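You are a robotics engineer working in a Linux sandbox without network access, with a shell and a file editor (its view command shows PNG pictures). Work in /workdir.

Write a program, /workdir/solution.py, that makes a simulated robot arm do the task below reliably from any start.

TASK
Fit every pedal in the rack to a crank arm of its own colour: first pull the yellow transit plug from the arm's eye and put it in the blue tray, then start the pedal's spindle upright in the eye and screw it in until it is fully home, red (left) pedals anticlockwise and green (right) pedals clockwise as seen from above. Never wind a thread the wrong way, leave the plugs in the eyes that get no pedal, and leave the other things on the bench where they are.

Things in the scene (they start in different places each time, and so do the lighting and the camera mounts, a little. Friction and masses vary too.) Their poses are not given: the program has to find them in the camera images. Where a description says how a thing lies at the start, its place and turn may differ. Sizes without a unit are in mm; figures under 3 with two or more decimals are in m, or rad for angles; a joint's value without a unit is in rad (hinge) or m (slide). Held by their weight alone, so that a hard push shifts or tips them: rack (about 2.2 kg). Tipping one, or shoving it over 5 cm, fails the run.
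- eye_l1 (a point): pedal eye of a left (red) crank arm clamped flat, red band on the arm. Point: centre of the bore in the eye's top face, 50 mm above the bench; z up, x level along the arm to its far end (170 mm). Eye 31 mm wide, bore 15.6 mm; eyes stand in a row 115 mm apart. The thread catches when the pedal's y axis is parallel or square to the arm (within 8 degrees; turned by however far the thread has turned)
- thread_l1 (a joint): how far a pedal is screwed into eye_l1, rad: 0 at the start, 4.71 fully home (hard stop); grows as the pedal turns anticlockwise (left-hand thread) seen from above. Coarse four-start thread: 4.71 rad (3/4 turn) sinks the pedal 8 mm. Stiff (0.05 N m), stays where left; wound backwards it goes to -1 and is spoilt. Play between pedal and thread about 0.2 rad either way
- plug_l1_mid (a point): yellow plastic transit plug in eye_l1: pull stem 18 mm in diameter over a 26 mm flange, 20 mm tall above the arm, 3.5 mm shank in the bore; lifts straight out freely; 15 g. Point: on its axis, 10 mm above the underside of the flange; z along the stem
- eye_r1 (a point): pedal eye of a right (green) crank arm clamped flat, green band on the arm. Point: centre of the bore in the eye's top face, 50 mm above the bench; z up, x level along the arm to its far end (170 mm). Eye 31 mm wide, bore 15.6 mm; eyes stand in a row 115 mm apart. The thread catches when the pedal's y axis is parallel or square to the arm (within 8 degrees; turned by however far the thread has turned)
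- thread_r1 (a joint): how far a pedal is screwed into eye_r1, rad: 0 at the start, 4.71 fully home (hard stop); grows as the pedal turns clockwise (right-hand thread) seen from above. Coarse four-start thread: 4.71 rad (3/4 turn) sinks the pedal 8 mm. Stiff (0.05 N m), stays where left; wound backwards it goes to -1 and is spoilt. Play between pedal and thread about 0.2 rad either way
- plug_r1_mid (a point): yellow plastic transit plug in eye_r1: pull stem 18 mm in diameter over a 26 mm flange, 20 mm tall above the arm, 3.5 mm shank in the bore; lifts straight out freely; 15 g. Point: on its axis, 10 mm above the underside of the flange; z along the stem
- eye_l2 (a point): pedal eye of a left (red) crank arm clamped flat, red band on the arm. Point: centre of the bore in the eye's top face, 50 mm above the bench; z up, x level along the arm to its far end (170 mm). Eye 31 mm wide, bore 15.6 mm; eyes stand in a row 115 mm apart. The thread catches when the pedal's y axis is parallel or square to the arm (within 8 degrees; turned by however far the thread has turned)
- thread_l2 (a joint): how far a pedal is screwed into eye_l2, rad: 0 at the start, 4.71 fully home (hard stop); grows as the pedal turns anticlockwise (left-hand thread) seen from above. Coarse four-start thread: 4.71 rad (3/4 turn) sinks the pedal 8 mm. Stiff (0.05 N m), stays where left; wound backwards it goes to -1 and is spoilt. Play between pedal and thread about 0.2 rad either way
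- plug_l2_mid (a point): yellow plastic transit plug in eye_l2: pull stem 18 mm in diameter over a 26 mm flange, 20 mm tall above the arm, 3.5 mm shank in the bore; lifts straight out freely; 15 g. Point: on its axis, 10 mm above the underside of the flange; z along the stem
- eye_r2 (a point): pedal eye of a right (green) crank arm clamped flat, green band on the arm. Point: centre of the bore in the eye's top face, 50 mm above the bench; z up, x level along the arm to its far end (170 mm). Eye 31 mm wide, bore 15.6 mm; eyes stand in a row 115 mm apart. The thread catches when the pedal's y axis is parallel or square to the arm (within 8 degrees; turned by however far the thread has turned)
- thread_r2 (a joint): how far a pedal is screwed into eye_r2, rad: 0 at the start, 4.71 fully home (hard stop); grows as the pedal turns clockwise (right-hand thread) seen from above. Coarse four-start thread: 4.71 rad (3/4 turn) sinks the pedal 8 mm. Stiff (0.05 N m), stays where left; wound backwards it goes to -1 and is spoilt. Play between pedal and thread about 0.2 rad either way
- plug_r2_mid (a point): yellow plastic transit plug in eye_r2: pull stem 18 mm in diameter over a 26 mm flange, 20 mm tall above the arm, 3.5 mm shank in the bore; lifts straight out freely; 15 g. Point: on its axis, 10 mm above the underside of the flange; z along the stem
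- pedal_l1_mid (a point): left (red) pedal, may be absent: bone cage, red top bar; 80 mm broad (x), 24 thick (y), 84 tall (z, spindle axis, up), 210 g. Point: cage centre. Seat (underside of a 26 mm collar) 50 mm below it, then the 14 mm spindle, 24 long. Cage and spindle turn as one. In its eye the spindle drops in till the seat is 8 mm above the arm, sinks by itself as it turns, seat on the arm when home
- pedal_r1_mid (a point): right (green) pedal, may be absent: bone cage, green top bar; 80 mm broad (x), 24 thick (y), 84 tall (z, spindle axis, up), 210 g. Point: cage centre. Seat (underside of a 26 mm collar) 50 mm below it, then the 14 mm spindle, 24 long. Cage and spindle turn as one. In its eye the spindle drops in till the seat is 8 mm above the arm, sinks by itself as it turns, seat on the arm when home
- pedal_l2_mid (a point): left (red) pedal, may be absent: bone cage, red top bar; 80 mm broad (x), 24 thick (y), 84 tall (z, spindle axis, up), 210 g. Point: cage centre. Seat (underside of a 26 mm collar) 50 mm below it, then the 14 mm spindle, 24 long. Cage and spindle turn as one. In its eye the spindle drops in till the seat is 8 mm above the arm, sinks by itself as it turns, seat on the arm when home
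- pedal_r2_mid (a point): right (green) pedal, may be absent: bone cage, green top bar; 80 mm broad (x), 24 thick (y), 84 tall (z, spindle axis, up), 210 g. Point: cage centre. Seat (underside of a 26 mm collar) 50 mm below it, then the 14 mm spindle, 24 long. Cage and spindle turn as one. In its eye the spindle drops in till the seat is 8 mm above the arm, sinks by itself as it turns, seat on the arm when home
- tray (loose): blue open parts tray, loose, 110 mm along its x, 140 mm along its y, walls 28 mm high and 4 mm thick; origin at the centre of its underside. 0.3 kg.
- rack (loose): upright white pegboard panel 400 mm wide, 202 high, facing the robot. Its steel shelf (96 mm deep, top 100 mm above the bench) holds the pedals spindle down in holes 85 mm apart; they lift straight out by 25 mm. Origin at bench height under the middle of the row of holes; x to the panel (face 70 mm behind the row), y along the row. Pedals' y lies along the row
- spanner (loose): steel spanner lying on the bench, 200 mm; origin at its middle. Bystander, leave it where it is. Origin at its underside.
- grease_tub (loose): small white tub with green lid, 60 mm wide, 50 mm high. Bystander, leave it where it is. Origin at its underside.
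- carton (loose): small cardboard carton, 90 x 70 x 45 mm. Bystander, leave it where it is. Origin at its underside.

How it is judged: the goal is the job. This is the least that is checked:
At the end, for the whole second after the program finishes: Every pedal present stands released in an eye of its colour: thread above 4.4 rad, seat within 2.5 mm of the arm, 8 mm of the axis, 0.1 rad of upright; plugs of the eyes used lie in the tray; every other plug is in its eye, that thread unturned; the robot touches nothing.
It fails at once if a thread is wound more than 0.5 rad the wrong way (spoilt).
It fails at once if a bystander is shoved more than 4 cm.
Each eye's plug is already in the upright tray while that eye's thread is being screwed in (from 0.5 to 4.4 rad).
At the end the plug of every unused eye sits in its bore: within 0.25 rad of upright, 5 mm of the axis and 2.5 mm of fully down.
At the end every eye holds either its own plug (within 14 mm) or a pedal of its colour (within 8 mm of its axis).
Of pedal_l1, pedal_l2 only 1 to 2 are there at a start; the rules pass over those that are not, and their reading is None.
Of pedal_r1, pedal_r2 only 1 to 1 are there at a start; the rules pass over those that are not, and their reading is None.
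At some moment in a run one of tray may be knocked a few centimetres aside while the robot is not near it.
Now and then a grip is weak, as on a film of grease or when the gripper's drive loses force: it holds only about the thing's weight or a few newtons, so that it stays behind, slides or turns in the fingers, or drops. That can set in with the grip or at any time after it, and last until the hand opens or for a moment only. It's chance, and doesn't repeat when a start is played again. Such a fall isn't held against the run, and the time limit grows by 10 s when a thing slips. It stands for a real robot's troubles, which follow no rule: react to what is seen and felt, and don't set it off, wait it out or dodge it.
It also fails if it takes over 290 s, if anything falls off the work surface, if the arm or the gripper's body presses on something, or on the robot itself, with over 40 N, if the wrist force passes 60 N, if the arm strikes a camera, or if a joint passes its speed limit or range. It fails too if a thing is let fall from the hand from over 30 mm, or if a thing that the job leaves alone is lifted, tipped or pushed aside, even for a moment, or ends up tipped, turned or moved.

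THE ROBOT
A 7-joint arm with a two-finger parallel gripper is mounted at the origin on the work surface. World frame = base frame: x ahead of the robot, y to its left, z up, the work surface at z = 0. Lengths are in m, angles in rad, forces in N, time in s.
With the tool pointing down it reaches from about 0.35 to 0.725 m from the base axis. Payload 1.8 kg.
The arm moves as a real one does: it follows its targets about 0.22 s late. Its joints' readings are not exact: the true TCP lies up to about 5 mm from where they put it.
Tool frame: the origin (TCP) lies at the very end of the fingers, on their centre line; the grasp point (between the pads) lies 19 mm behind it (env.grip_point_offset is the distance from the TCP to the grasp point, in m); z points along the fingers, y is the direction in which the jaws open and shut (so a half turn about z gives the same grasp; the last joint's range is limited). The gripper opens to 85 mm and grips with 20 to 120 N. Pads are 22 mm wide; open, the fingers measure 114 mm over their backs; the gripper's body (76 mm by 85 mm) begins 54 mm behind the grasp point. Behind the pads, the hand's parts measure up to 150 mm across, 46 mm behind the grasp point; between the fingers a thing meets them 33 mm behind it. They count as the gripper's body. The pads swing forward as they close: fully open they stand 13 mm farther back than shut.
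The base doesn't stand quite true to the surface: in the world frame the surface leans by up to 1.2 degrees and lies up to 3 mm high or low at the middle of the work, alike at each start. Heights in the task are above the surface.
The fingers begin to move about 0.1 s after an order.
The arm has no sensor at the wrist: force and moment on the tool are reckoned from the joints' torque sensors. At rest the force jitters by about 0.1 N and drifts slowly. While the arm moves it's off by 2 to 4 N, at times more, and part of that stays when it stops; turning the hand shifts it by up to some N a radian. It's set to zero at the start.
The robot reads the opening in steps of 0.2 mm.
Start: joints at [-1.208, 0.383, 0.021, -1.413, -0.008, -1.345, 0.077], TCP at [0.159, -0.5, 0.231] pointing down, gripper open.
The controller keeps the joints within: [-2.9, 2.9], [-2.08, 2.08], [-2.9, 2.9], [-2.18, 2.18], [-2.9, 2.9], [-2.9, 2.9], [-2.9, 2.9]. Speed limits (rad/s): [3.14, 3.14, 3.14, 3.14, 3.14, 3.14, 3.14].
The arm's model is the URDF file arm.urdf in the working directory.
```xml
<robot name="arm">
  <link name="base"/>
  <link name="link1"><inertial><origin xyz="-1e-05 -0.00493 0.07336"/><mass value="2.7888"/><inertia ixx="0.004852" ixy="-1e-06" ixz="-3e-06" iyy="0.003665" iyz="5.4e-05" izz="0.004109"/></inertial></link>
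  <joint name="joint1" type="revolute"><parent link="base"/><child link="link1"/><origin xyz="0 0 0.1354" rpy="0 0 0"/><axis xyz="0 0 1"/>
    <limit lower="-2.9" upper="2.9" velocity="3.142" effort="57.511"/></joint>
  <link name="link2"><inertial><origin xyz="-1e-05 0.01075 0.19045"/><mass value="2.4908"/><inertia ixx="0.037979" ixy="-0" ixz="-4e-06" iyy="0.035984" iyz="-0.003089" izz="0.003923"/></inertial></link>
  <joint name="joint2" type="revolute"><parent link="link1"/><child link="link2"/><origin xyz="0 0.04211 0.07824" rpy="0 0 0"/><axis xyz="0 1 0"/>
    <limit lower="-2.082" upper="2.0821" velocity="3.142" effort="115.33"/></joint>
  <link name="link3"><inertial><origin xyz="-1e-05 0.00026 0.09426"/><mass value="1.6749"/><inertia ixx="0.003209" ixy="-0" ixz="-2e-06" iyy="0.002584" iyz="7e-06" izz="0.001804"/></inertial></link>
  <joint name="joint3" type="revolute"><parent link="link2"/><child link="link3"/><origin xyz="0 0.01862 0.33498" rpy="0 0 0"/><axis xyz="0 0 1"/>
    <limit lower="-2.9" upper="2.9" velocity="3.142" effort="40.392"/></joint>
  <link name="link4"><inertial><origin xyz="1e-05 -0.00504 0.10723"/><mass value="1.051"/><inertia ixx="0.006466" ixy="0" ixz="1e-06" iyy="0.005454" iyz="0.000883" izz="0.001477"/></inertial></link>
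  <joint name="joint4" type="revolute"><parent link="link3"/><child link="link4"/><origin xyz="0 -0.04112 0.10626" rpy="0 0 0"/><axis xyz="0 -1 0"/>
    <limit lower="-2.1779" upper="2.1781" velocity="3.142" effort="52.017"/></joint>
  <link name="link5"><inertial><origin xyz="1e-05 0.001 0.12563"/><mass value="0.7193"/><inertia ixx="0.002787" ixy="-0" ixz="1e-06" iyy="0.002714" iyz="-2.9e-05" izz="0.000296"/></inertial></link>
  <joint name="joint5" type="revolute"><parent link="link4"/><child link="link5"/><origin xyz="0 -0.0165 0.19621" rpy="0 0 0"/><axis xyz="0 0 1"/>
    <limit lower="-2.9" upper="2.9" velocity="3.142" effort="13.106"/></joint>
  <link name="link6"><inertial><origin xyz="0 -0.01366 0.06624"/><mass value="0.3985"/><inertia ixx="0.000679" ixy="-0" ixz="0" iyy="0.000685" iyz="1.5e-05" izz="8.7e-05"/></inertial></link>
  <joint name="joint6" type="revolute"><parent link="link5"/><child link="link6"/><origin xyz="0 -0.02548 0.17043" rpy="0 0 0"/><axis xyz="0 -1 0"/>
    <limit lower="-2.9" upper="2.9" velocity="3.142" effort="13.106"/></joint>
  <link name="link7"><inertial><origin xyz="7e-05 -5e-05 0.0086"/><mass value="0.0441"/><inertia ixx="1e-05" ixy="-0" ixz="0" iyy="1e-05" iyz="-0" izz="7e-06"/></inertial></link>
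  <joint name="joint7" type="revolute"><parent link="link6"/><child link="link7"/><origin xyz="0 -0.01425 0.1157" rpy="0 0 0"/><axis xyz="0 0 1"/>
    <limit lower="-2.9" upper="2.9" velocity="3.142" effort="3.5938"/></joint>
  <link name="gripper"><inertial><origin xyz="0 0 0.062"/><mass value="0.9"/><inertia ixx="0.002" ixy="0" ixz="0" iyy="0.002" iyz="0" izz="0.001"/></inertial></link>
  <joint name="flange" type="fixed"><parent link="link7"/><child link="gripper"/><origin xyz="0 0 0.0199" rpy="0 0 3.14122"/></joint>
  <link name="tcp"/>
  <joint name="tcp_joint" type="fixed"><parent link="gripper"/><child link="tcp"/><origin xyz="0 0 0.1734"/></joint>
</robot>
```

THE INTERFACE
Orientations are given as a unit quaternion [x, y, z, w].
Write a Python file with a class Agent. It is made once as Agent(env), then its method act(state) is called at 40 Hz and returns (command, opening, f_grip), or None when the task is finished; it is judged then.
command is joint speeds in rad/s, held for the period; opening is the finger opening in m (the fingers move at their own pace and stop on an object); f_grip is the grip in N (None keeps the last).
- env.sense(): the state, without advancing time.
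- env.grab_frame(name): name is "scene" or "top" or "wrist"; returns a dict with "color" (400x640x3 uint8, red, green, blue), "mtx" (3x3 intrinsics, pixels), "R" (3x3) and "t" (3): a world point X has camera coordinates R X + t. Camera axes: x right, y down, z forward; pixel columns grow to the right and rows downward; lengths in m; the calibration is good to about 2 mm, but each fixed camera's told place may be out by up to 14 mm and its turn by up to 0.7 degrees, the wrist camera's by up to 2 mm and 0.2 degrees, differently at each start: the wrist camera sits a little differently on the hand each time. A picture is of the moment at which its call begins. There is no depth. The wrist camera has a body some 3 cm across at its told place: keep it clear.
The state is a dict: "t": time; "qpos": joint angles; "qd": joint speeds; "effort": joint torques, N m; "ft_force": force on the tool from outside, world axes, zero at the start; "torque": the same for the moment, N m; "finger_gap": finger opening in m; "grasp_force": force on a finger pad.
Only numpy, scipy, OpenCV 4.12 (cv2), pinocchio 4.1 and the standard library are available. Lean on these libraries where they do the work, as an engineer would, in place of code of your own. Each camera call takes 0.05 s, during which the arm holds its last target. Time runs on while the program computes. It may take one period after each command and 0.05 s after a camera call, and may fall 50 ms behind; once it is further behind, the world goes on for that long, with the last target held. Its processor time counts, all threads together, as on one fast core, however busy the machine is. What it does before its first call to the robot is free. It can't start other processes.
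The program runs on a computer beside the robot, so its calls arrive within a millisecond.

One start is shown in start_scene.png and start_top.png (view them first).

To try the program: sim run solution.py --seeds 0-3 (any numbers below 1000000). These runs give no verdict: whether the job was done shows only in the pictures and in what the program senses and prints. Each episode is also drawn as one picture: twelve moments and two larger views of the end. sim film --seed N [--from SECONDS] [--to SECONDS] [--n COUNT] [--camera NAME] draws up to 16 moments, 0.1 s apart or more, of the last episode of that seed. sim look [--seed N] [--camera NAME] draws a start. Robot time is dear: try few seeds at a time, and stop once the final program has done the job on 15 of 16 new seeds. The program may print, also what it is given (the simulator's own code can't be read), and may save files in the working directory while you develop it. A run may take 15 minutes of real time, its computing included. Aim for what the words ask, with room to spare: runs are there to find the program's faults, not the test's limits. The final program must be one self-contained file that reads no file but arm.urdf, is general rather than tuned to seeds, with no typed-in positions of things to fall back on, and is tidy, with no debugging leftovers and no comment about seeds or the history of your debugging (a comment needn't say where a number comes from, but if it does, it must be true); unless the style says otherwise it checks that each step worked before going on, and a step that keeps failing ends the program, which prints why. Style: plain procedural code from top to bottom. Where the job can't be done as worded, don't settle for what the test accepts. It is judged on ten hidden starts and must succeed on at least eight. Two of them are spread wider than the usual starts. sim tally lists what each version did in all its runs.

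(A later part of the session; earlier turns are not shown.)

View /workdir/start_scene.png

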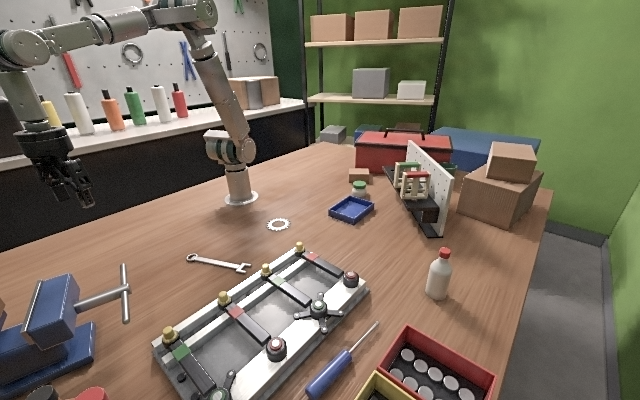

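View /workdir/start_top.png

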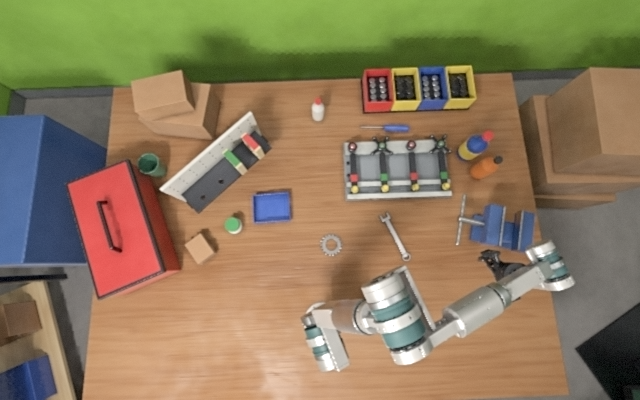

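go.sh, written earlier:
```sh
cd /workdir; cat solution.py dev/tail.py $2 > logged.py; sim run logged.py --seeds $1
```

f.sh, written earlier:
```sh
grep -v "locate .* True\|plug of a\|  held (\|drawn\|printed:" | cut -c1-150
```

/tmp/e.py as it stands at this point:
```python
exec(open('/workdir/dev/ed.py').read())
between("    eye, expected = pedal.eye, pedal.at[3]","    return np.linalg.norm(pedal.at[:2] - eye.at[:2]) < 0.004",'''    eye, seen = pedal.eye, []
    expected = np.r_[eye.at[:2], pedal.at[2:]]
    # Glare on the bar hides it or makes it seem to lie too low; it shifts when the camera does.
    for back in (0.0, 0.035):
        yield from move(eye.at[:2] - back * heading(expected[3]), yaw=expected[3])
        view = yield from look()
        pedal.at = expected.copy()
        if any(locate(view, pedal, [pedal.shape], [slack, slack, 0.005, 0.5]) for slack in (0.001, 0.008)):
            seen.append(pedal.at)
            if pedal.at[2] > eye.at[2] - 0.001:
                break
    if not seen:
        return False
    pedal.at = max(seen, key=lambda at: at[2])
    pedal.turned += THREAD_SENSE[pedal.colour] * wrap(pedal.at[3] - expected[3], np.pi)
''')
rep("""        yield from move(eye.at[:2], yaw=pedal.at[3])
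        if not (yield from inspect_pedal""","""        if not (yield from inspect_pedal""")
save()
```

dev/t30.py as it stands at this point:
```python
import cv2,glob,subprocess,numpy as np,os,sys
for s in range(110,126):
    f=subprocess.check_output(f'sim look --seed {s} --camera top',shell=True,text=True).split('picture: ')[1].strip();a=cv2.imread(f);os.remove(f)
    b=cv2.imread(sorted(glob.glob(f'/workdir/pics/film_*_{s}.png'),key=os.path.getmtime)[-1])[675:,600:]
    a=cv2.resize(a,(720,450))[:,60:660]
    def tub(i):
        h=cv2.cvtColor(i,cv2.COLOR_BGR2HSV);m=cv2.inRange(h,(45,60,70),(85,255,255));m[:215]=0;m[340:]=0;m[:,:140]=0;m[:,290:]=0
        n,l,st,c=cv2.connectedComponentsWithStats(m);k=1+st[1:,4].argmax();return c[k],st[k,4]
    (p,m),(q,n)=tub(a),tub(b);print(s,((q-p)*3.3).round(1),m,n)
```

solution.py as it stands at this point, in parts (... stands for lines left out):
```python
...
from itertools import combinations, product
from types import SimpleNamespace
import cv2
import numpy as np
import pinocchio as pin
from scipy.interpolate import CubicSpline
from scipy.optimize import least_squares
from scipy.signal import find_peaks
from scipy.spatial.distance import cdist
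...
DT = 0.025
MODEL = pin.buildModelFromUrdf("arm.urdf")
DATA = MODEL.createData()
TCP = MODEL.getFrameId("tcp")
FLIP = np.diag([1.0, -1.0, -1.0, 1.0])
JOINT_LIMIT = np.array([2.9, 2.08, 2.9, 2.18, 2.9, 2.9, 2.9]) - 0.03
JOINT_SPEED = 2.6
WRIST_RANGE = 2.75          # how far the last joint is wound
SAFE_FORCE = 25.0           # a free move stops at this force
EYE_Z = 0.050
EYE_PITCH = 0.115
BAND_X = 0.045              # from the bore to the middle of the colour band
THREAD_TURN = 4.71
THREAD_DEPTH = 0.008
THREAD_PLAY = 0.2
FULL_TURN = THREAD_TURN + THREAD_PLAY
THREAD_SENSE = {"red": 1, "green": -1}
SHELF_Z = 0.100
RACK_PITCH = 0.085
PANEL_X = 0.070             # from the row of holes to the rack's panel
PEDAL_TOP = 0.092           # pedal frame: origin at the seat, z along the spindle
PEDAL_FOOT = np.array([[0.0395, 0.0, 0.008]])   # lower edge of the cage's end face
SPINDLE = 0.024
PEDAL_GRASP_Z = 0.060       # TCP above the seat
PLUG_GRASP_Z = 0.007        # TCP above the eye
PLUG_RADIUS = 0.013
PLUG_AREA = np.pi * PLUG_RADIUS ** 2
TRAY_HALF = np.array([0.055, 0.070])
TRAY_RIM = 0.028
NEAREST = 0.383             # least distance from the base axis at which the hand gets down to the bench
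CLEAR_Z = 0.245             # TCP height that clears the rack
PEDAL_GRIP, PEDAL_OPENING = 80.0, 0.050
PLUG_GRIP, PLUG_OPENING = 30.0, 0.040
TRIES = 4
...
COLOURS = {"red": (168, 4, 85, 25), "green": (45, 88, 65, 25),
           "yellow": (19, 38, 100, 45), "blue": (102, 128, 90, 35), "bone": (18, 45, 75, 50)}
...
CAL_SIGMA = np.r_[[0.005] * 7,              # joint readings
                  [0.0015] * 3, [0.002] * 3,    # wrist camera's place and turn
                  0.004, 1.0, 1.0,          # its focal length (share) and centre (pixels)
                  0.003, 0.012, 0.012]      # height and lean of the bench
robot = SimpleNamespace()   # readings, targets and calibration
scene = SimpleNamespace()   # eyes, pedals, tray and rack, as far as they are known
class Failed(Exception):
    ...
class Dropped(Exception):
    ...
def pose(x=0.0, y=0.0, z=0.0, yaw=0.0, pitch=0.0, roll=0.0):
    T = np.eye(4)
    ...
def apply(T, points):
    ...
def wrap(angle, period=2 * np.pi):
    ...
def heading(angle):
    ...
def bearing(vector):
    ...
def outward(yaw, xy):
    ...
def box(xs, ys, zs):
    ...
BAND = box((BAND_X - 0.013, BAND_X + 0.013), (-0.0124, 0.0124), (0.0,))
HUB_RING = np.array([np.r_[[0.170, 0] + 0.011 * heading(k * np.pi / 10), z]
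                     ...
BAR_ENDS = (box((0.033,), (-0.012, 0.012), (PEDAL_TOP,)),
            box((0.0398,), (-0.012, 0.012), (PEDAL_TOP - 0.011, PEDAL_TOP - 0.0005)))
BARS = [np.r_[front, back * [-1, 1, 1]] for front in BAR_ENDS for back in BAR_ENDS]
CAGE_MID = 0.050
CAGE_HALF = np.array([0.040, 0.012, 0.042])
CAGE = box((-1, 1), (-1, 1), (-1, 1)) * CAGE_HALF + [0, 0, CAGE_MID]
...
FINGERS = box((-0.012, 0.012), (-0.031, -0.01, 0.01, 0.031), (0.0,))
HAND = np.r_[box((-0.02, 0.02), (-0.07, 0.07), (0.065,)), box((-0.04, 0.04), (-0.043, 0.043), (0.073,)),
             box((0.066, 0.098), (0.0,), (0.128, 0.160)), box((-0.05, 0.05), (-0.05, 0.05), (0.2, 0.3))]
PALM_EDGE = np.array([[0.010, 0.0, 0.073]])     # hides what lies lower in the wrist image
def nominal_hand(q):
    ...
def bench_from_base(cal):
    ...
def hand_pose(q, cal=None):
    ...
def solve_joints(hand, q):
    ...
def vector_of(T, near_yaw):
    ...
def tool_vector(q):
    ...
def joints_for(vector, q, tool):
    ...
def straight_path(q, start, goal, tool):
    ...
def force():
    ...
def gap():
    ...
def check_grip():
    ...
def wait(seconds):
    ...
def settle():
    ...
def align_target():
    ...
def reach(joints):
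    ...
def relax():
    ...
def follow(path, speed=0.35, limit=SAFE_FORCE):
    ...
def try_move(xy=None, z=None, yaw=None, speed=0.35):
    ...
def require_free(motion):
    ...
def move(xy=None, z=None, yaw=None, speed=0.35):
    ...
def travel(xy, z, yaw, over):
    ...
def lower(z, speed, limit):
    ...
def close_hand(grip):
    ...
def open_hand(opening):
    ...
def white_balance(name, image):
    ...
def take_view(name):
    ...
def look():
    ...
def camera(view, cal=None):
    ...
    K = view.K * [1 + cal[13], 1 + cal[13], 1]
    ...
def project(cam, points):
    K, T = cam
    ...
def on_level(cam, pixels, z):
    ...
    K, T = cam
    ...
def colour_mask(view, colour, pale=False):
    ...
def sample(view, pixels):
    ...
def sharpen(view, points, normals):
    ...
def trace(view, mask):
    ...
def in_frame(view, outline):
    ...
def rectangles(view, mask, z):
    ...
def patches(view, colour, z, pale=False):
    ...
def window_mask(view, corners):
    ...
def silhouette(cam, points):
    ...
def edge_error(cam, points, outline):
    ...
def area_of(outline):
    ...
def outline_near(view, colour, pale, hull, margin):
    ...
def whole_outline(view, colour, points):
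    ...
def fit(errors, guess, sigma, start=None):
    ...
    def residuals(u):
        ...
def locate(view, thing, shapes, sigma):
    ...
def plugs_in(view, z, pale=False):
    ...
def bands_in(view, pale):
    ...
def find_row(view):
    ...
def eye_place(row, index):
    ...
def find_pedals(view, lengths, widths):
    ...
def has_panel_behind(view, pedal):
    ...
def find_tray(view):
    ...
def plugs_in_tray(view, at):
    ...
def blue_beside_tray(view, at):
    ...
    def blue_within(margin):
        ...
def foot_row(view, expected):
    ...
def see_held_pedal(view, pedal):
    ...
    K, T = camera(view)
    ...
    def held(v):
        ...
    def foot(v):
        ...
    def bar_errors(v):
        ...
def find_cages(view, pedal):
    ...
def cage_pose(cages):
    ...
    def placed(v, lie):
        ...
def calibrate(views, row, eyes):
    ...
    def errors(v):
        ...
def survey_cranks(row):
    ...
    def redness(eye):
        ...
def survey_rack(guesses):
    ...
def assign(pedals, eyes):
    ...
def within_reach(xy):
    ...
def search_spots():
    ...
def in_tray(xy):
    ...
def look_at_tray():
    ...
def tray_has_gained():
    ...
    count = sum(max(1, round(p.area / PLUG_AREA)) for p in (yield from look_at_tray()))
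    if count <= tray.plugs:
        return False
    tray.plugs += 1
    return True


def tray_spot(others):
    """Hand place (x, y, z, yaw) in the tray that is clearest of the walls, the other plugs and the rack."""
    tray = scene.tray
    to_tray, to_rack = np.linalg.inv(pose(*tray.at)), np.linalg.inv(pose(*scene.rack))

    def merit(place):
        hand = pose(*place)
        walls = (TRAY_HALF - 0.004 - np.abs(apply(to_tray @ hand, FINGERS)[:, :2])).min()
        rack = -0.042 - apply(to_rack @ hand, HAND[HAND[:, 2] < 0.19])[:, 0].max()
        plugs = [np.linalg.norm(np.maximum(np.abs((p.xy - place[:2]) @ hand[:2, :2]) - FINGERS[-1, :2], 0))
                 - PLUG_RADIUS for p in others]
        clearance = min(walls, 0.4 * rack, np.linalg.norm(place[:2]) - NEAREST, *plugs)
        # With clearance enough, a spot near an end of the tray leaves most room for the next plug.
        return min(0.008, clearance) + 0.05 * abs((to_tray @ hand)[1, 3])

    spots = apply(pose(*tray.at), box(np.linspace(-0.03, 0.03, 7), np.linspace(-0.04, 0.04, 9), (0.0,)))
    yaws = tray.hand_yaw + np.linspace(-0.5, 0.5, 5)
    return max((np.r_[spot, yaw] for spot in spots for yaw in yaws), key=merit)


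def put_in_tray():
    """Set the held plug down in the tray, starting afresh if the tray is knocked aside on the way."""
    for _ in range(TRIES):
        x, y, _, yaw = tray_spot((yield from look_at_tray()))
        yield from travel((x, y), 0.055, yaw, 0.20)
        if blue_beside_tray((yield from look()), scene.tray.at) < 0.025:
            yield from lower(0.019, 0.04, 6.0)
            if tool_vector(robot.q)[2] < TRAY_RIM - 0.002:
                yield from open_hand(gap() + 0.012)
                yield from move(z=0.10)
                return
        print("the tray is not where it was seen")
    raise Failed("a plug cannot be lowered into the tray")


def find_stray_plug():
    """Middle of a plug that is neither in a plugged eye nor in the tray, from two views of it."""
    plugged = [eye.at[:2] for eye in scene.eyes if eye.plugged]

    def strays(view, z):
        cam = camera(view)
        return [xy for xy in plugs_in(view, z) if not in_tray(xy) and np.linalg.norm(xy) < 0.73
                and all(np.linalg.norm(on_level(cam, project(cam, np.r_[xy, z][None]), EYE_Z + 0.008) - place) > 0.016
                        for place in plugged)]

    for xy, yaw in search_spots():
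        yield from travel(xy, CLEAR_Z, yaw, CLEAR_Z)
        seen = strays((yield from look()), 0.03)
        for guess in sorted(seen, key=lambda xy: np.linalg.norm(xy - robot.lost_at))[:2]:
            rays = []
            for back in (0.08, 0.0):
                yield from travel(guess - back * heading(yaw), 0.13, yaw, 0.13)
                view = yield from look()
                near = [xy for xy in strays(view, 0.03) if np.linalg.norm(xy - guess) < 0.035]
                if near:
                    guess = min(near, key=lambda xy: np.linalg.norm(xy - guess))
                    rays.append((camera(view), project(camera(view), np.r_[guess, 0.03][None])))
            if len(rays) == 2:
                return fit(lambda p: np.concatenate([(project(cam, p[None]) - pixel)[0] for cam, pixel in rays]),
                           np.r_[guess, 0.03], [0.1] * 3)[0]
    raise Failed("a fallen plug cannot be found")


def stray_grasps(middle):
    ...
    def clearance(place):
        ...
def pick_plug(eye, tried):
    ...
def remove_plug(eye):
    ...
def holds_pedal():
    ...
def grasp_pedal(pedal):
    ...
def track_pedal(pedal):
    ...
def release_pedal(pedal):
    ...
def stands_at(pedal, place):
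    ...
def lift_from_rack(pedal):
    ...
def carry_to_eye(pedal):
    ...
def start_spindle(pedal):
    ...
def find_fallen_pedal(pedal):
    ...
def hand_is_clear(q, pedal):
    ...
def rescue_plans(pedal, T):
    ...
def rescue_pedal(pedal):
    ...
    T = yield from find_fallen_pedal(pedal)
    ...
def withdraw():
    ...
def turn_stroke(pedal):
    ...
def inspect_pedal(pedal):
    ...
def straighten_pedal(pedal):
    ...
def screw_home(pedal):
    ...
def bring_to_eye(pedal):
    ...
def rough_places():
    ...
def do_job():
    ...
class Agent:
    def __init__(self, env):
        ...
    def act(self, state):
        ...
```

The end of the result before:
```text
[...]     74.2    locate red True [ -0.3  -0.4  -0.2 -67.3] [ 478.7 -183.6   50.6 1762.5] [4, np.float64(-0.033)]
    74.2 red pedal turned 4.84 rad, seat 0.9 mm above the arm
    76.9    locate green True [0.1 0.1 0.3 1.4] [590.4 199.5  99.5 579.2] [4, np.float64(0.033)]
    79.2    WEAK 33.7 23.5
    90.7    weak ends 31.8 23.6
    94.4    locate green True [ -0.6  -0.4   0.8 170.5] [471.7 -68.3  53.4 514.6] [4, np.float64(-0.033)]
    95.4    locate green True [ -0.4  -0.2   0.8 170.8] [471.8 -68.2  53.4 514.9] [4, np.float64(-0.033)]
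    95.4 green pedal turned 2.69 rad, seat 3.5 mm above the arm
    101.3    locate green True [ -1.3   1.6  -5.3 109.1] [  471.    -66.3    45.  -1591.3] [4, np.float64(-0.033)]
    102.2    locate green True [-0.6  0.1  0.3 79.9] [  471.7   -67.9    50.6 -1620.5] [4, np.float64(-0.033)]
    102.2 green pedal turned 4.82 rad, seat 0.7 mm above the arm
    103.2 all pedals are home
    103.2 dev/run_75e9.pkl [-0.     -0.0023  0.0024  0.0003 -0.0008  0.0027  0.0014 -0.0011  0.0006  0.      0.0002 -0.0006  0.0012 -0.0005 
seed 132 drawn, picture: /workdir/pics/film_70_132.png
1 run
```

```bash
cd /workdir && md5sum solution.py && sim run solution.py --seeds 140-145 | tee dev/final1.txt | grep -v "plug of a\|printed\|turned [123]\|drawn\|calibrated"; sim tally | tail -1
```

```text
2aaf6bb7a12962d5d9022ab2d26b1903  solution.py
seed 140: ran (146.56 s, 0.16 s of it while the program computed)
  peaks (forces smoothed over 0.04 s; joint_speed as a share of its limit): {'wrist_N': 6.3, 'joint_speed': 0.62}
    pedals in the rack: red, green, red
    green pedal turned 4.84 rad, seat 1.0 mm above the arm
    red pedal turned 4.83 rad, seat 0.1 mm above the arm
    the red pedal slipped from the fingers
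    red pedal turned 4.83 rad, seat 0.1 mm above the arm
    all pedals are home
seed 141: ran (69.53 s, 0.21 s of it while the program computed)
  peaks (forces smoothed over 0.04 s; joint_speed as a share of its limit): {'wrist_N': 3.24, 'joint_speed': 0.62}
    pedals in the rack: red, green, red
    the tray is not where it was seen
    the tray is not where it was seen
    the tray is not where it was seen
    the tray is not where it was seen
    giving up: a plug cannot be lowered into the tray
seed 142: ran (142.89 s, 0.22 s of it while the program computed)
  peaks (forces smoothed over 0.04 s; joint_speed as a share of its limit): {'wrist_N': 7.58, 'joint_speed': 0.63}
    pedals in the rack: red, red, green
    red pedal turned 4.82 rad, seat 0.6 mm above the arm
    red pedal turned 4.83 rad, seat 0.8 mm above the arm
    green pedal turned 4.82 rad, seat -0.1 mm above the arm
    all pedals are home
seed 143: ran (141.28 s, 0.21 s of it while the program computed)
  peaks (forces smoothed over 0.04 s; joint_speed as a share of its limit): {'wrist_N': 6.59, 'joint_speed': 0.63}
    pedals in the rack: red, red, green
    red pedal turned 4.85 rad, seat 1.0 mm above the arm
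    red pedal turned 4.85 rad, seat 1.2 mm above the arm
    green pedal turned 4.84 rad, seat 0.7 mm above the arm
    all pedals are home
seed 144: ran (142.81 s, 0.16 s of it while the program computed)
  peaks (forces smoothed over 0.04 s; joint_speed as a share of its limit): {'wrist_N': 10.64, 'joint_speed': 0.65}
    pedals in the rack: red, red, green
    red pedal turned 4.83 rad, seat 0.9 mm above the arm
    red pedal turned 4.83 rad, seat 0.7 mm above the arm
    green pedal turned 4.85 rad, seat -0.0 mm above the arm
    all pedals are home
seed 145: ran (105.93 s, 0.26 s of it while the program computed)
  peaks (forces smoothed over 0.04 s; joint_speed as a share of its limit): {'wrist_N': 10.59, 'joint_speed': 0.62}
    pedals in the rack: green, red
    the red pedal slipped from the fingers
    red pedal turned 4.84 rad, seat 0.4 mm above the arm
    green pedal turned 4.83 rad, seat 0.3 mm above the arm
    all pedals are home
6 run
version 23, solution.py as it stands: 6 runs, on seeds 140-145; peak wrist force 11 N, highest fall 9 mm, largest shift of a thing to be left alone 0 mm
```

```bash
cd /workdir && f=$(sim film --seed 141 --from 55 --to 63 --n 12 --camera wrist | sed -n 's/picture: //p'); cp $f /tmp/a.png
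```

View /tmp/a.png

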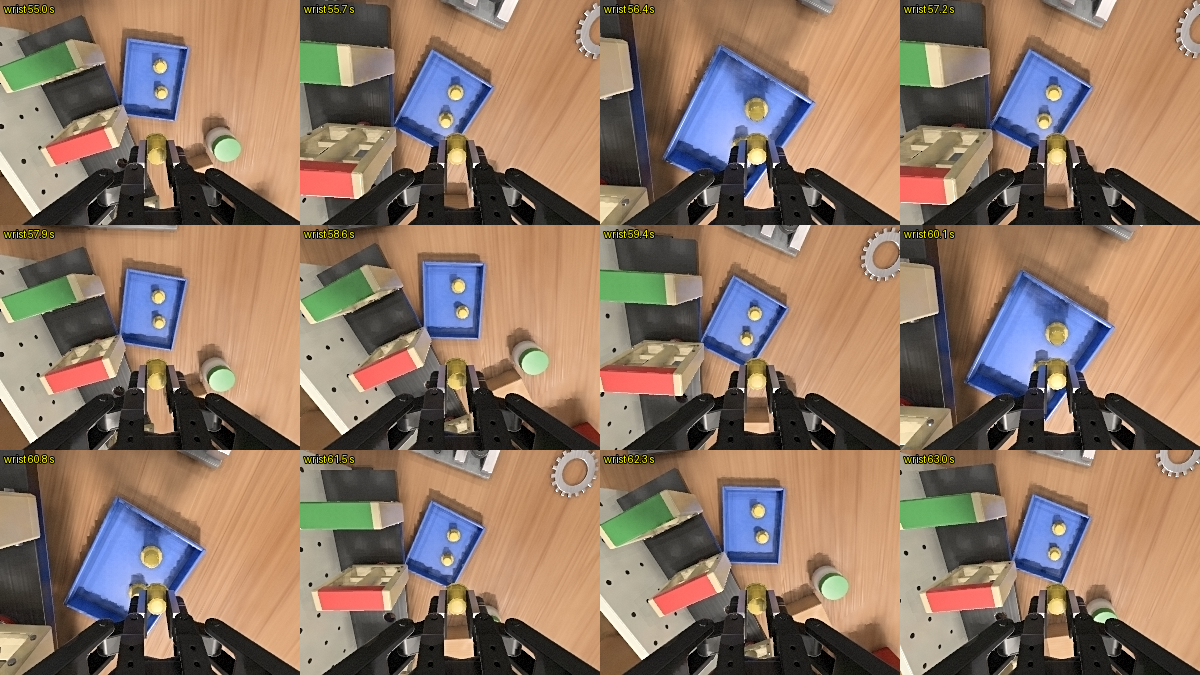

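```bash
cd /workdir && cat > /tmp/e.py <<'EOF'
exec(open('/workdir/dev/ed.py').read())
rep("def tray_spot(others):","def tray_spot(others, blocked):")
rep("""    yaws = tray.hand_yaw + np.linspace(-0.5, 0.5, 5)
""","""    spots = [spot for spot in spots if all(np.linalg.norm(spot[:2] - xy) > 0.012 for xy in blocked)]
    yaws = tray.hand_yaw + np.linspace(-0.5, 0.5, 5)
""")
between("    for _ in range(TRIES):\n        x, y, _, yaw = tray_spot(","def find_stray_plug",'''    tray, blocked = scene.tray, []
    for attempt in range(TRIES):
        before = tray.at
        x, y, _, yaw = tray_spot((yield from look_at_tray()), blocked)
        yield from travel((x, y), 0.055, yaw, 0.20)
        # Blue beside a tray that was twice found in the same place belongs to something else.
        steady = attempt > 0 and np.linalg.norm(tray.at[:2] - before[:2]) < 0.005
        if not steady and blue_beside_tray((yield from look()), tray.at) > 0.025:
            print("the tray may have been knocked aside")
            continue
        yield from settle()
        yield from lower(0.019, 0.04, 6.0)
        if tool_vector(robot.q)[2] < TRAY_RIM - 0.002:
            yield from open_hand(gap() + 0.012)
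            yield from move(z=0.10)
            return
        print("the plug met something above the tray's floor")
        blocked.append((x, y))
    raise Failed("a plug cannot be lowered into the tray")


''')
save()
EOF
python /tmp/e.py; cat dev/d3.py > dev/d5.py; cat >> dev/d5.py <<'EOF'
_ts=tray_spot
def tray_spot(o,b):
    pl=_ts(o,b);hand=pose(*pl);tt=np.linalg.inv(pose(*scene.tray.at));tr=np.linalg.inv(pose(*scene.rack))
    print('   spot',(tt@hand)[:2,3],'walls',(TRAY_HALF-.004-np.abs(apply(tt@hand,FINGERS)[:,:2])).min(),'rack',-.042-apply(tr@hand,HAND[HAND[:,2]<.19])[:,0].max(),[round(np.linalg.norm(np.maximum(np.abs((p.xy-pl[:2])@hand[:2,:2])-FINGERS[-1,:2],0))-.013,4) for p in o]);return pl
EOF
bash dev/go.sh 141-141 dev/d5.py > dev/o2.txt; bash dev/f.sh < dev/o2.txt; sim tally | tail -2; cp pics/film_*_145.png /tmp/b.png
```

```text
seed 141: ran (144.92 s, 0.27 s of it while the program computed)
  peaks (forces smoothed over 0.04 s; joint_speed as a share of its limit): {'wrist_N': 5.98, 'joint_speed': 0.62}
    10.7 calibrated on 22 sightings, median error 0.21 px
    20.1 pedals in the rack: red, green, red
    27.5    spot [0.01 0.03] walls 0.007940691927158981 rack 0.00951934530148893 []
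    29.3    beside 0.0 [np.float64(0.1), np.float64(0.07), np.float64(0.07), np.float64(0.01)]
    30.8    tray lower False 0.019
    41.0    spot [ 0.02 -0.02] walls -0.002052463018221616 rack -0.002998306958549718 [np.float64(0.0141)]
    42.8    beside 0.0 [np.float64(0.09), np.float64(0.12), np.float64(0.08), np.float64(0.02)]
    44.3    tray lower False 0.019
    54.8    spot [0.02 0.01] walls -0.0018394476397650197 rack -0.003257259209859621 [np.float64(-0.0009), np.float64(-0.0024)]
    56.8    beside 0.041 [np.float64(0.14), np.float64(0.13), np.float64(0.14), np.float64(0.07)]
    56.8 the tray may have been knocked aside
    58.7    spot [0.02 0.01] walls -0.0018415295103787963 rack -0.003215494252207775 [np.float64(-0.0007), np.float64(-0.0025)]
    61.7    tray lower False 0.019
    84.8 red pedal turned 2.32 rad, seat 4.0 mm above the arm
    91.0 red pedal turned 4.82 rad, seat 1.1 mm above the arm
    111.2 green pedal turned 2.66 rad, seat 3.6 mm above the arm
    117.0 green pedal turned 4.82 rad, seat 0.7 mm above the arm
    136.7 red pedal turned 2.75 rad, seat 3.8 mm above the arm
    142.5 red pedal turned 4.82 rad, seat 0.7 mm above the arm
    143.5 all pedals are home
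    143.5 dev/run_7d11.pkl [-0.     -0.0019  0.0016  0.0011 -0.0006  0.0019  0.0012 -0.0008 -0.0006 -0.0003 -0.0002 -0.0015  0.0015  0.0003 -0.0906  0
1 run
version 24, logged.py: 1 runs, on seeds 141; peak wrist force 6 N, highest fall 1 mm, largest shift of a thing to be left alone 0 mm
The program as it stands hasn't run.
```

```bash
cd /workdir && python -c "import solution" && awk 'length>120{print NR": "length}' solution.py; grep -n -A22 "^def put_in_tray" solution.py; md5sum solution.py && sim run solution.py --seeds 150-155 | tee dev/final1.txt | grep -v "plug of a\|printed\|turned [123]\|drawn\|calibrated"; sim tally | tail -1
```

```text
823:def put_in_tray():
824-    """Set the held plug down in the tray, starting afresh if the tray is knocked aside on the way."""
825-    tray, blocked = scene.tray, []
826-    for attempt in range(TRIES):
827-        before = tray.at
828-        x, y, _, yaw = tray_spot((yield from look_at_tray()), blocked)
829-        yield from travel((x, y), 0.055, yaw, 0.20)
830-        # Blue beside a tray that was twice found in the same place belongs to something else.
831-        steady = attempt > 0 and np.linalg.norm(tray.at[:2] - before[:2]) < 0.005
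832-        if not steady and blue_beside_tray((yield from look()), tray.at) > 0.025:
833-            print("the tray may have been knocked aside")
834-            continue
835-        yield from settle()
836-        yield from lower(0.019, 0.04, 6.0)
837-        if tool_vector(robot.q)[2] < TRAY_RIM - 0.002:
838-            yield from open_hand(gap() + 0.012)
839-            yield from move(z=0.10)
840-            return
841-        print("the plug met something above the tray's floor")
842-        blocked.append((x, y))
843-    raise Failed("a plug cannot be lowered into the tray")
844-
845-
c714d8ad6994a262b0a74664a04004ab  solution.py
seed 150: ran (152.75 s, 0.17 s of it while the program computed)
  peaks (forces smoothed over 0.04 s; joint_speed as a share of its limit): {'wrist_N': 9.29, 'joint_speed': 0.64}
    pedals in the rack: red, red, green
    red pedal turned 4.85 rad, seat 0.5 mm above the arm
    green pedal turned 4.84 rad, seat 0.5 mm above the arm
    the red pedal slipped from the fingers
    red pedal turned 4.84 rad, seat 0.2 mm above the arm
    all pedals are home
seed 151: ran (142.89 s, 0.24 s of it while the program computed)
  peaks (forces smoothed over 0.04 s; joint_speed as a share of its limit): {'wrist_N': 9.54, 'joint_speed': 0.63}
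    pedals in the rack: red, red, green
    red pedal turned 4.85 rad, seat 0.8 mm above the arm
    green pedal turned 4.83 rad, seat 0.9 mm above the arm
    red pedal turned 4.84 rad, seat 0.5 mm above the arm
    all pedals are home
seed 152: ran (100.82 s, 0.15 s of it while the program computed)
  peaks (forces smoothed over 0.04 s; joint_speed as a share of its limit): {'wrist_N': 7.3, 'joint_speed': 0.62}
    pedals in the rack: red, green
    green pedal turned 4.84 rad, seat 0.2 mm above the arm
    red pedal turned 4.85 rad, seat 0.3 mm above the arm
    all pedals are home
seed 153: ran (115.67 s, 0.17 s of it while the program computed)
  peaks (forces smoothed over 0.04 s; joint_speed as a share of its limit): {'wrist_N': 8.24, 'joint_speed': 0.62}
    pedals in the rack: red, green
    the plug slipped from the fingers
    red pedal turned 4.83 rad, seat 0.8 mm above the arm
    green pedal turned 4.83 rad, seat 1.0 mm above the arm
    all pedals are home
seed 154: ran (109.14 s, 0.19 s of it while the program computed)
  peaks (forces smoothed over 0.04 s; joint_speed as a share of its limit): {'wrist_N': 7.31, 'joint_speed': 0.62}
    pedals in the rack: red, green
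    the plug slipped from the fingers
    green pedal turned 4.84 rad, seat 1.0 mm above the arm
    red pedal turned 4.84 rad, seat 0.5 mm above the arm
    all pedals are home
seed 155: ran (141.58 s, 0.16 s of it while the program computed)
  peaks (forces smoothed over 0.04 s; joint_speed as a share of its limit): {'wrist_N': 8.44, 'joint_speed': 0.62}
    pedals in the rack: red, red, green
    red pedal turned 4.84 rad, seat 0.1 mm above the arm
    green pedal turned 4.84 rad, seat 0.5 mm above the arm
    red pedal turned 4.85 rad, seat 0.1 mm above the arm
    all pedals are home
6 run
version 25, solution.py as it stands: 6 runs, on seeds 150-155; peak wrist force 10 N, highest fall 2 mm, largest shift of a thing to be left alone 0 mm
```

```bash
cd /workdir && sim run solution.py --seeds 156-160 | tee dev/final2.txt | grep -v "plug of a\|printed\|turned [123]\|drawn\|calibrated"; sim tally | tail -1
```

```text
seed 156: ran (101.12 s, 0.17 s of it while the program computed)
  peaks (forces smoothed over 0.04 s; joint_speed as a share of its limit): {'wrist_N': 6.38, 'joint_speed': 0.62}
    pedals in the rack: red, green
    red pedal turned 4.84 rad, seat 1.2 mm above the arm
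    green pedal turned 4.83 rad, seat 0.7 mm above the arm
    all pedals are home
seed 157: ran (100.41 s, 0.18 s of it while the program computed)
  peaks (forces smoothed over 0.04 s; joint_speed as a share of its limit): {'wrist_N': 8.32, 'joint_speed': 0.62}
    pedals in the rack: green, red
    red pedal turned 4.82 rad, seat 0.9 mm above the arm
    green pedal turned 4.83 rad, seat -0.2 mm above the arm
    all pedals are home
seed 158: ran (107.67 s, 0.2 s of it while the program computed)
  peaks (forces smoothed over 0.04 s; joint_speed as a share of its limit): {'wrist_N': 8.61, 'joint_speed': 0.62}
    pedals in the rack: red, green
    the plug slipped from the fingers
    red pedal turned 4.83 rad, seat 1.0 mm above the arm
    green pedal turned 4.82 rad, seat 0.9 mm above the arm
    all pedals are home
seed 159: ran (141.72 s, 0.34 s of it while the program computed)
  peaks (forces smoothed over 0.04 s; joint_speed as a share of its limit): {'wrist_N': 7.15, 'joint_speed': 0.63}
    pedals in the rack: red, red, green
    red pedal turned 4.82 rad, seat 0.4 mm above the arm
    red pedal turned 4.81 rad, seat 0.4 mm above the arm
    green pedal turned 4.82 rad, seat 0.4 mm above the arm
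    all pedals are home
seed 160: ran (149.05 s, 0.15 s of it while the program computed)
  peaks (forces smoothed over 0.04 s; joint_speed as a share of its limit): {'wrist_N': 6.22, 'joint_speed': 0.63}
    pedals in the rack: red, red, green
    the plug slipped from the fingers
    green pedal turned 4.83 rad, seat 1.0 mm above the arm
    red pedal turned 4.82 rad, seat 0.8 mm above the arm
    red pedal turned 4.83 rad, seat 0.8 mm above the arm
    all pedals are home
5 run
version 25, solution.py as it stands: 11 runs, on seeds 150-160; peak wrist force 10 N, highest fall 2 mm, largest shift of a thing to be left alone 0 mm
```

```bash
cd /workdir && sim run solution.py --seeds 161-165 | tee dev/final3.txt | grep -v "plug of a\|printed\|turned [123]\|drawn\|calibrated"; sim tally | tail -1; md5sum solution.py; python - <<'EOF'
import cv2,glob,numpy as np
I=[]
for s in range(150,166):
    i=cv2.imread(glob.glob(f'/workdir/pics/film_*_{s}.png')[-1])
    a=cv2.resize(i[450:675,900:1200][40:225,30:250],(357,300),interpolation=cv2.INTER_CUBIC);b=cv2.resize(i[675:,600:][110:290,110:470],(600,300),interpolation=cv2.INTER_CUBIC)
    c=np.hstack([a,b]);cv2.putText(c,str(s),(5,25),0,.9,(0,255,255),2);I.append(c)
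for k,n in ((0,'m.png'),(8,'m2.png')): cv2.imwrite('/workdir/'+n,np.vstack([np.hstack(I[j:j+2]) for j in range(k,k+8,2)]))
EOF
```

View /workdir/m.png

View /workdir/m2.png

```text
seed 161: ran (100.15 s, 0.15 s of it while the program computed)
  peaks (forces smoothed over 0.04 s; joint_speed as a share of its limit): {'wrist_N': 6.79, 'joint_speed': 0.63}
    pedals in the rack: green, red
    red pedal turned 4.80 rad, seat -0.0 mm above the arm
    green pedal turned 4.80 rad, seat 0.6 mm above the arm
    all pedals are home
seed 162: ran (141.38 s, 0.18 s of it while the program computed)
  peaks (forces smoothed over 0.04 s; joint_speed as a share of its limit): {'wrist_N': 7.73, 'joint_speed': 0.62}
    pedals in the rack: red, red, green
    red pedal turned 4.84 rad, seat 1.0 mm above the arm
    green pedal turned 4.83 rad, seat 1.3 mm above the arm
    red pedal turned 4.83 rad, seat 0.9 mm above the arm
    all pedals are home
seed 163: ran (146.74 s, 0.24 s of it while the program computed)
  peaks (forces smoothed over 0.04 s; joint_speed as a share of its limit): {'wrist_N': 9.4, 'joint_speed': 0.63}
    pedals in the rack: red, red, green
    red pedal turned 4.84 rad, seat 1.1 mm above the arm
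    the spindle is not in the bore yet
    red pedal turned 4.84 rad, seat 0.7 mm above the arm
    green pedal turned 4.83 rad, seat 0.8 mm above the arm
    all pedals are home
seed 164: ran (145.83 s, 0.38 s of it while the program computed)
  peaks (forces smoothed over 0.04 s; joint_speed as a share of its limit): {'wrist_N': 7.39, 'joint_speed': 0.63}
    pedals in the rack: red, red, green
    red pedal turned 4.86 rad, seat 0.3 mm above the arm
    green pedal turned 4.83 rad, seat 1.1 mm above the arm
    red pedal turned 4.84 rad, seat 1.2 mm above the arm
    all pedals are home
seed 165: ran (101.65 s, 0.15 s of it while the program computed)
  peaks (forces smoothed over 0.04 s; joint_speed as a share of its limit): {'wrist_N': 6.19, 'joint_speed': 0.63}
    pedals in the rack: red, green
    red pedal turned 4.84 rad, seat 1.0 mm above the arm
    green pedal turned 4.84 rad, seat 0.2 mm above the arm
    all pedals are home
5 run
version 25, solution.py as it stands: 16 runs, on seeds 150-165; peak wrist force 10 N, highest fall 2 mm, largest shift of a thing to be left alone 0 mm
c714d8ad6994a262b0a74664a04004ab  solution.py
```

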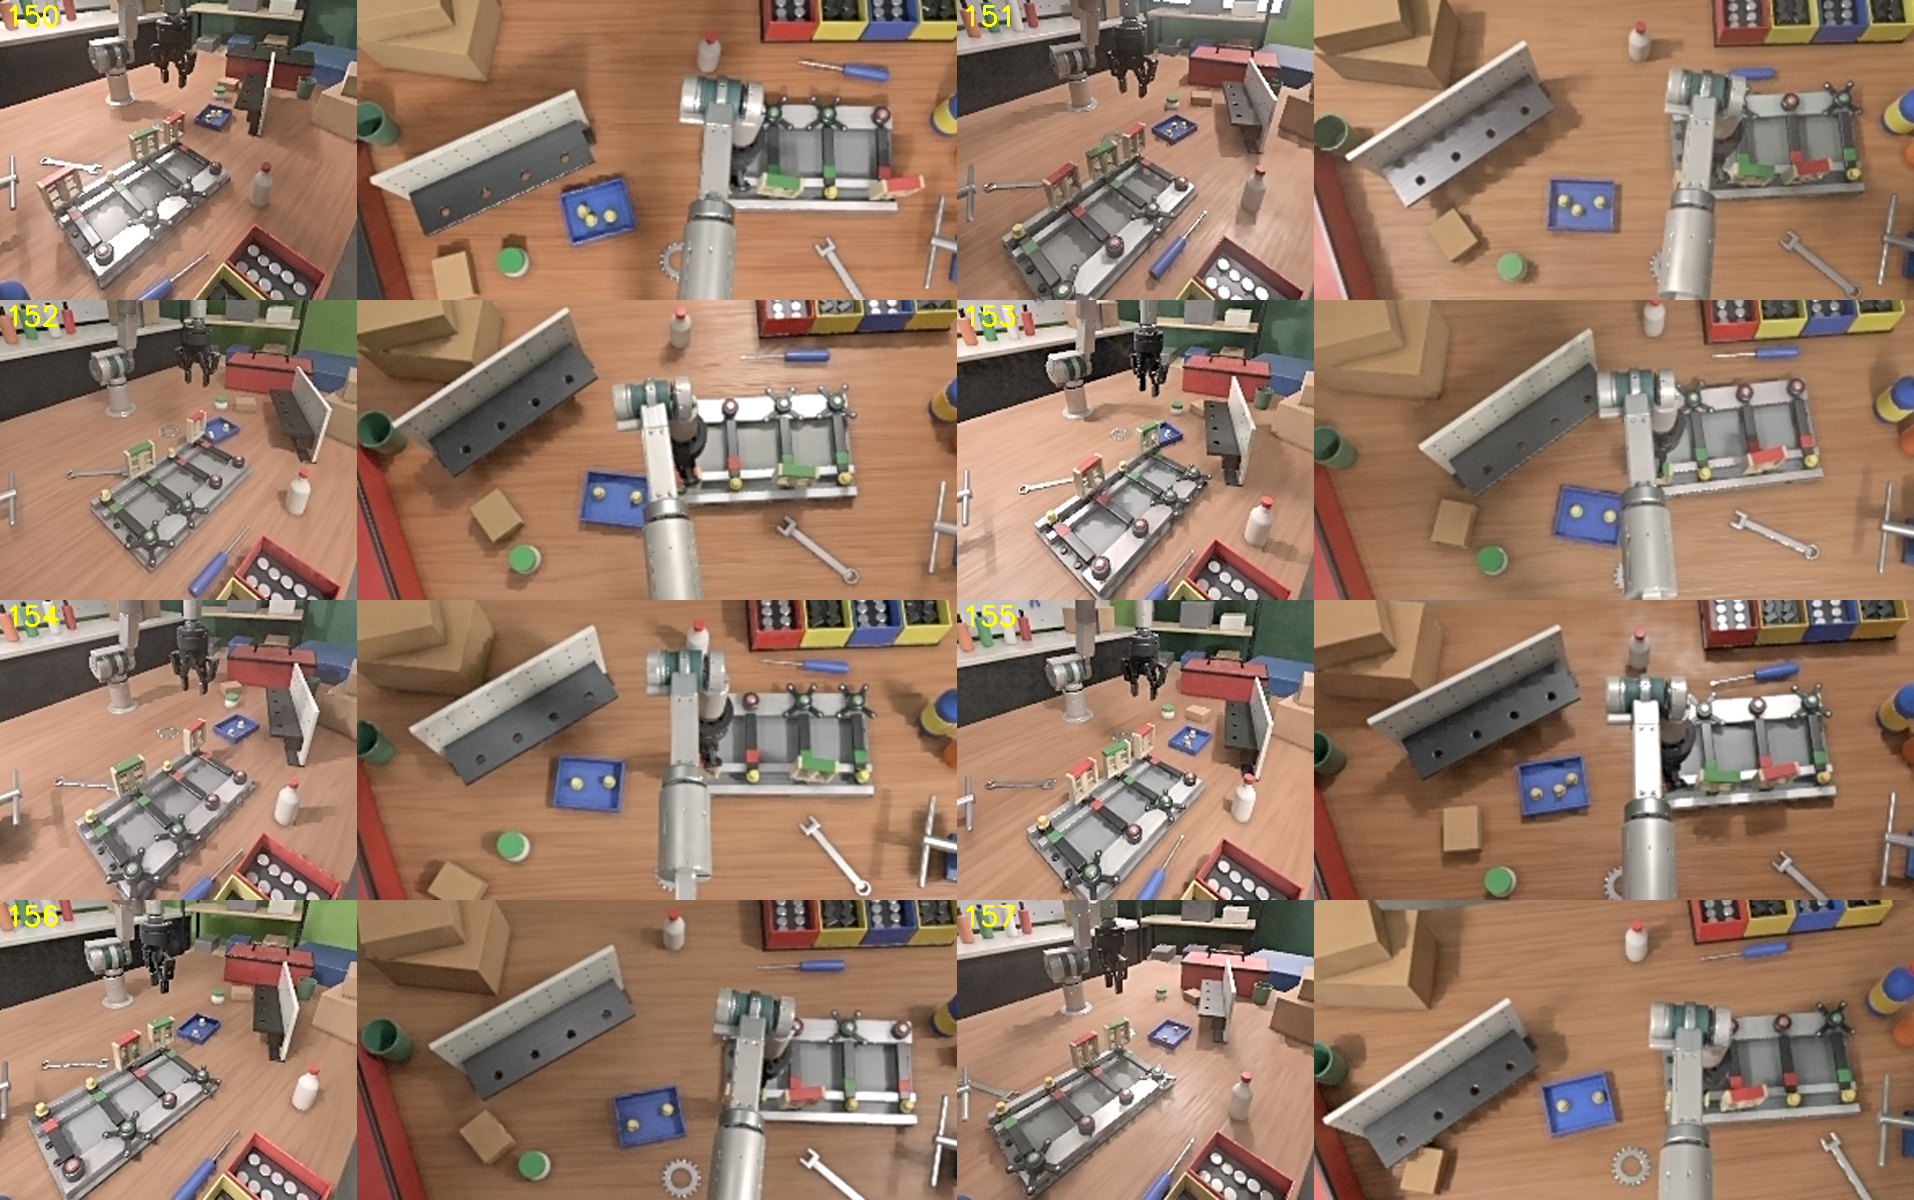

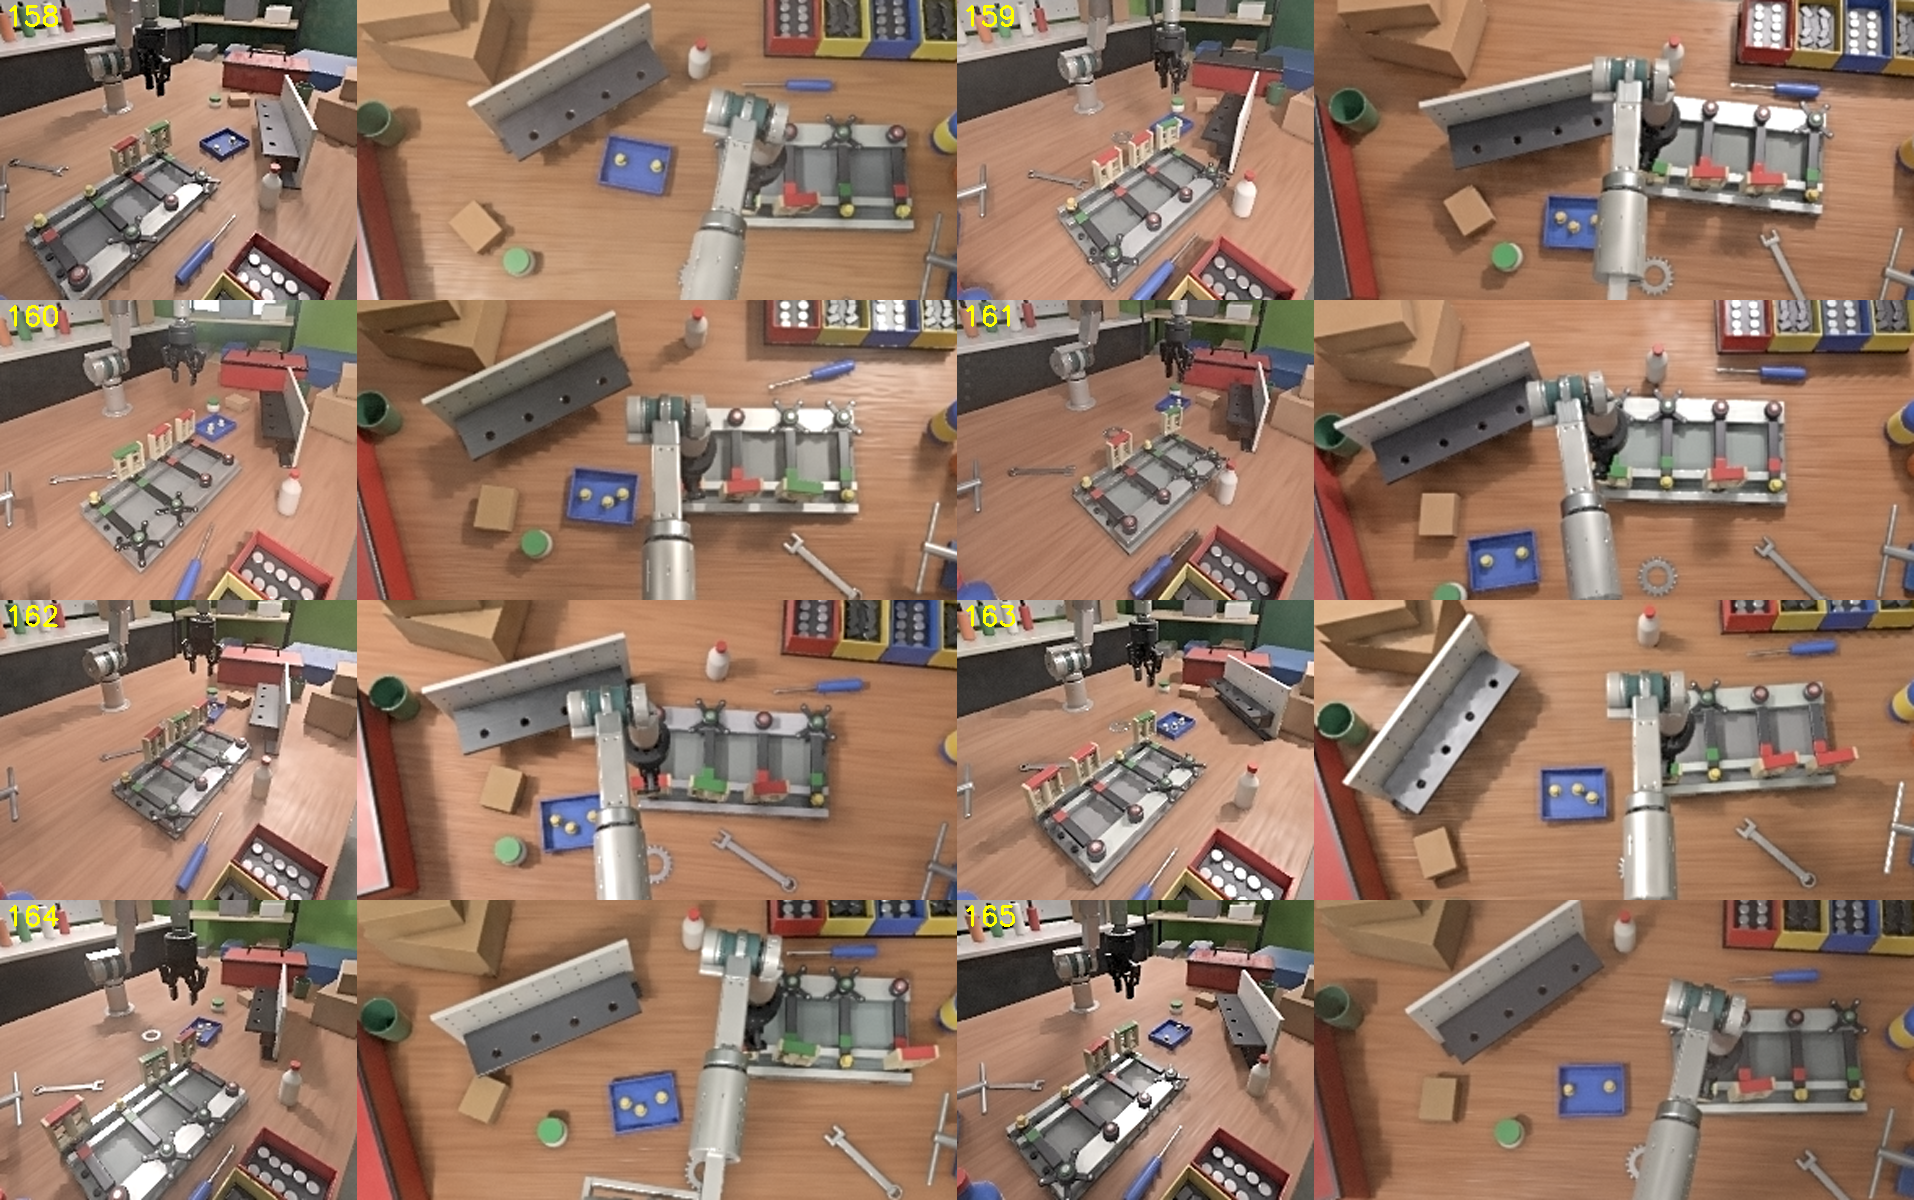

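```bash
cd /workdir && mv probe?.py logged.py m.png m2.png dev/ 2>/dev/null; rm -rf __pycache__; ls; md5sum solution.py; sim tally | tail -1
```

```text
arm.urdf
dev
m3.png
pics
solution.py
start_scene.png
start_top.png
c714d8ad6994a262b0a74664a04004ab  solution.py
version 25, solution.py as it stands: 16 runs, on seeds 150-165; peak wrist force 10 N, highest fall 2 mm, largest shift of a thing to be left alone 0 mm
```

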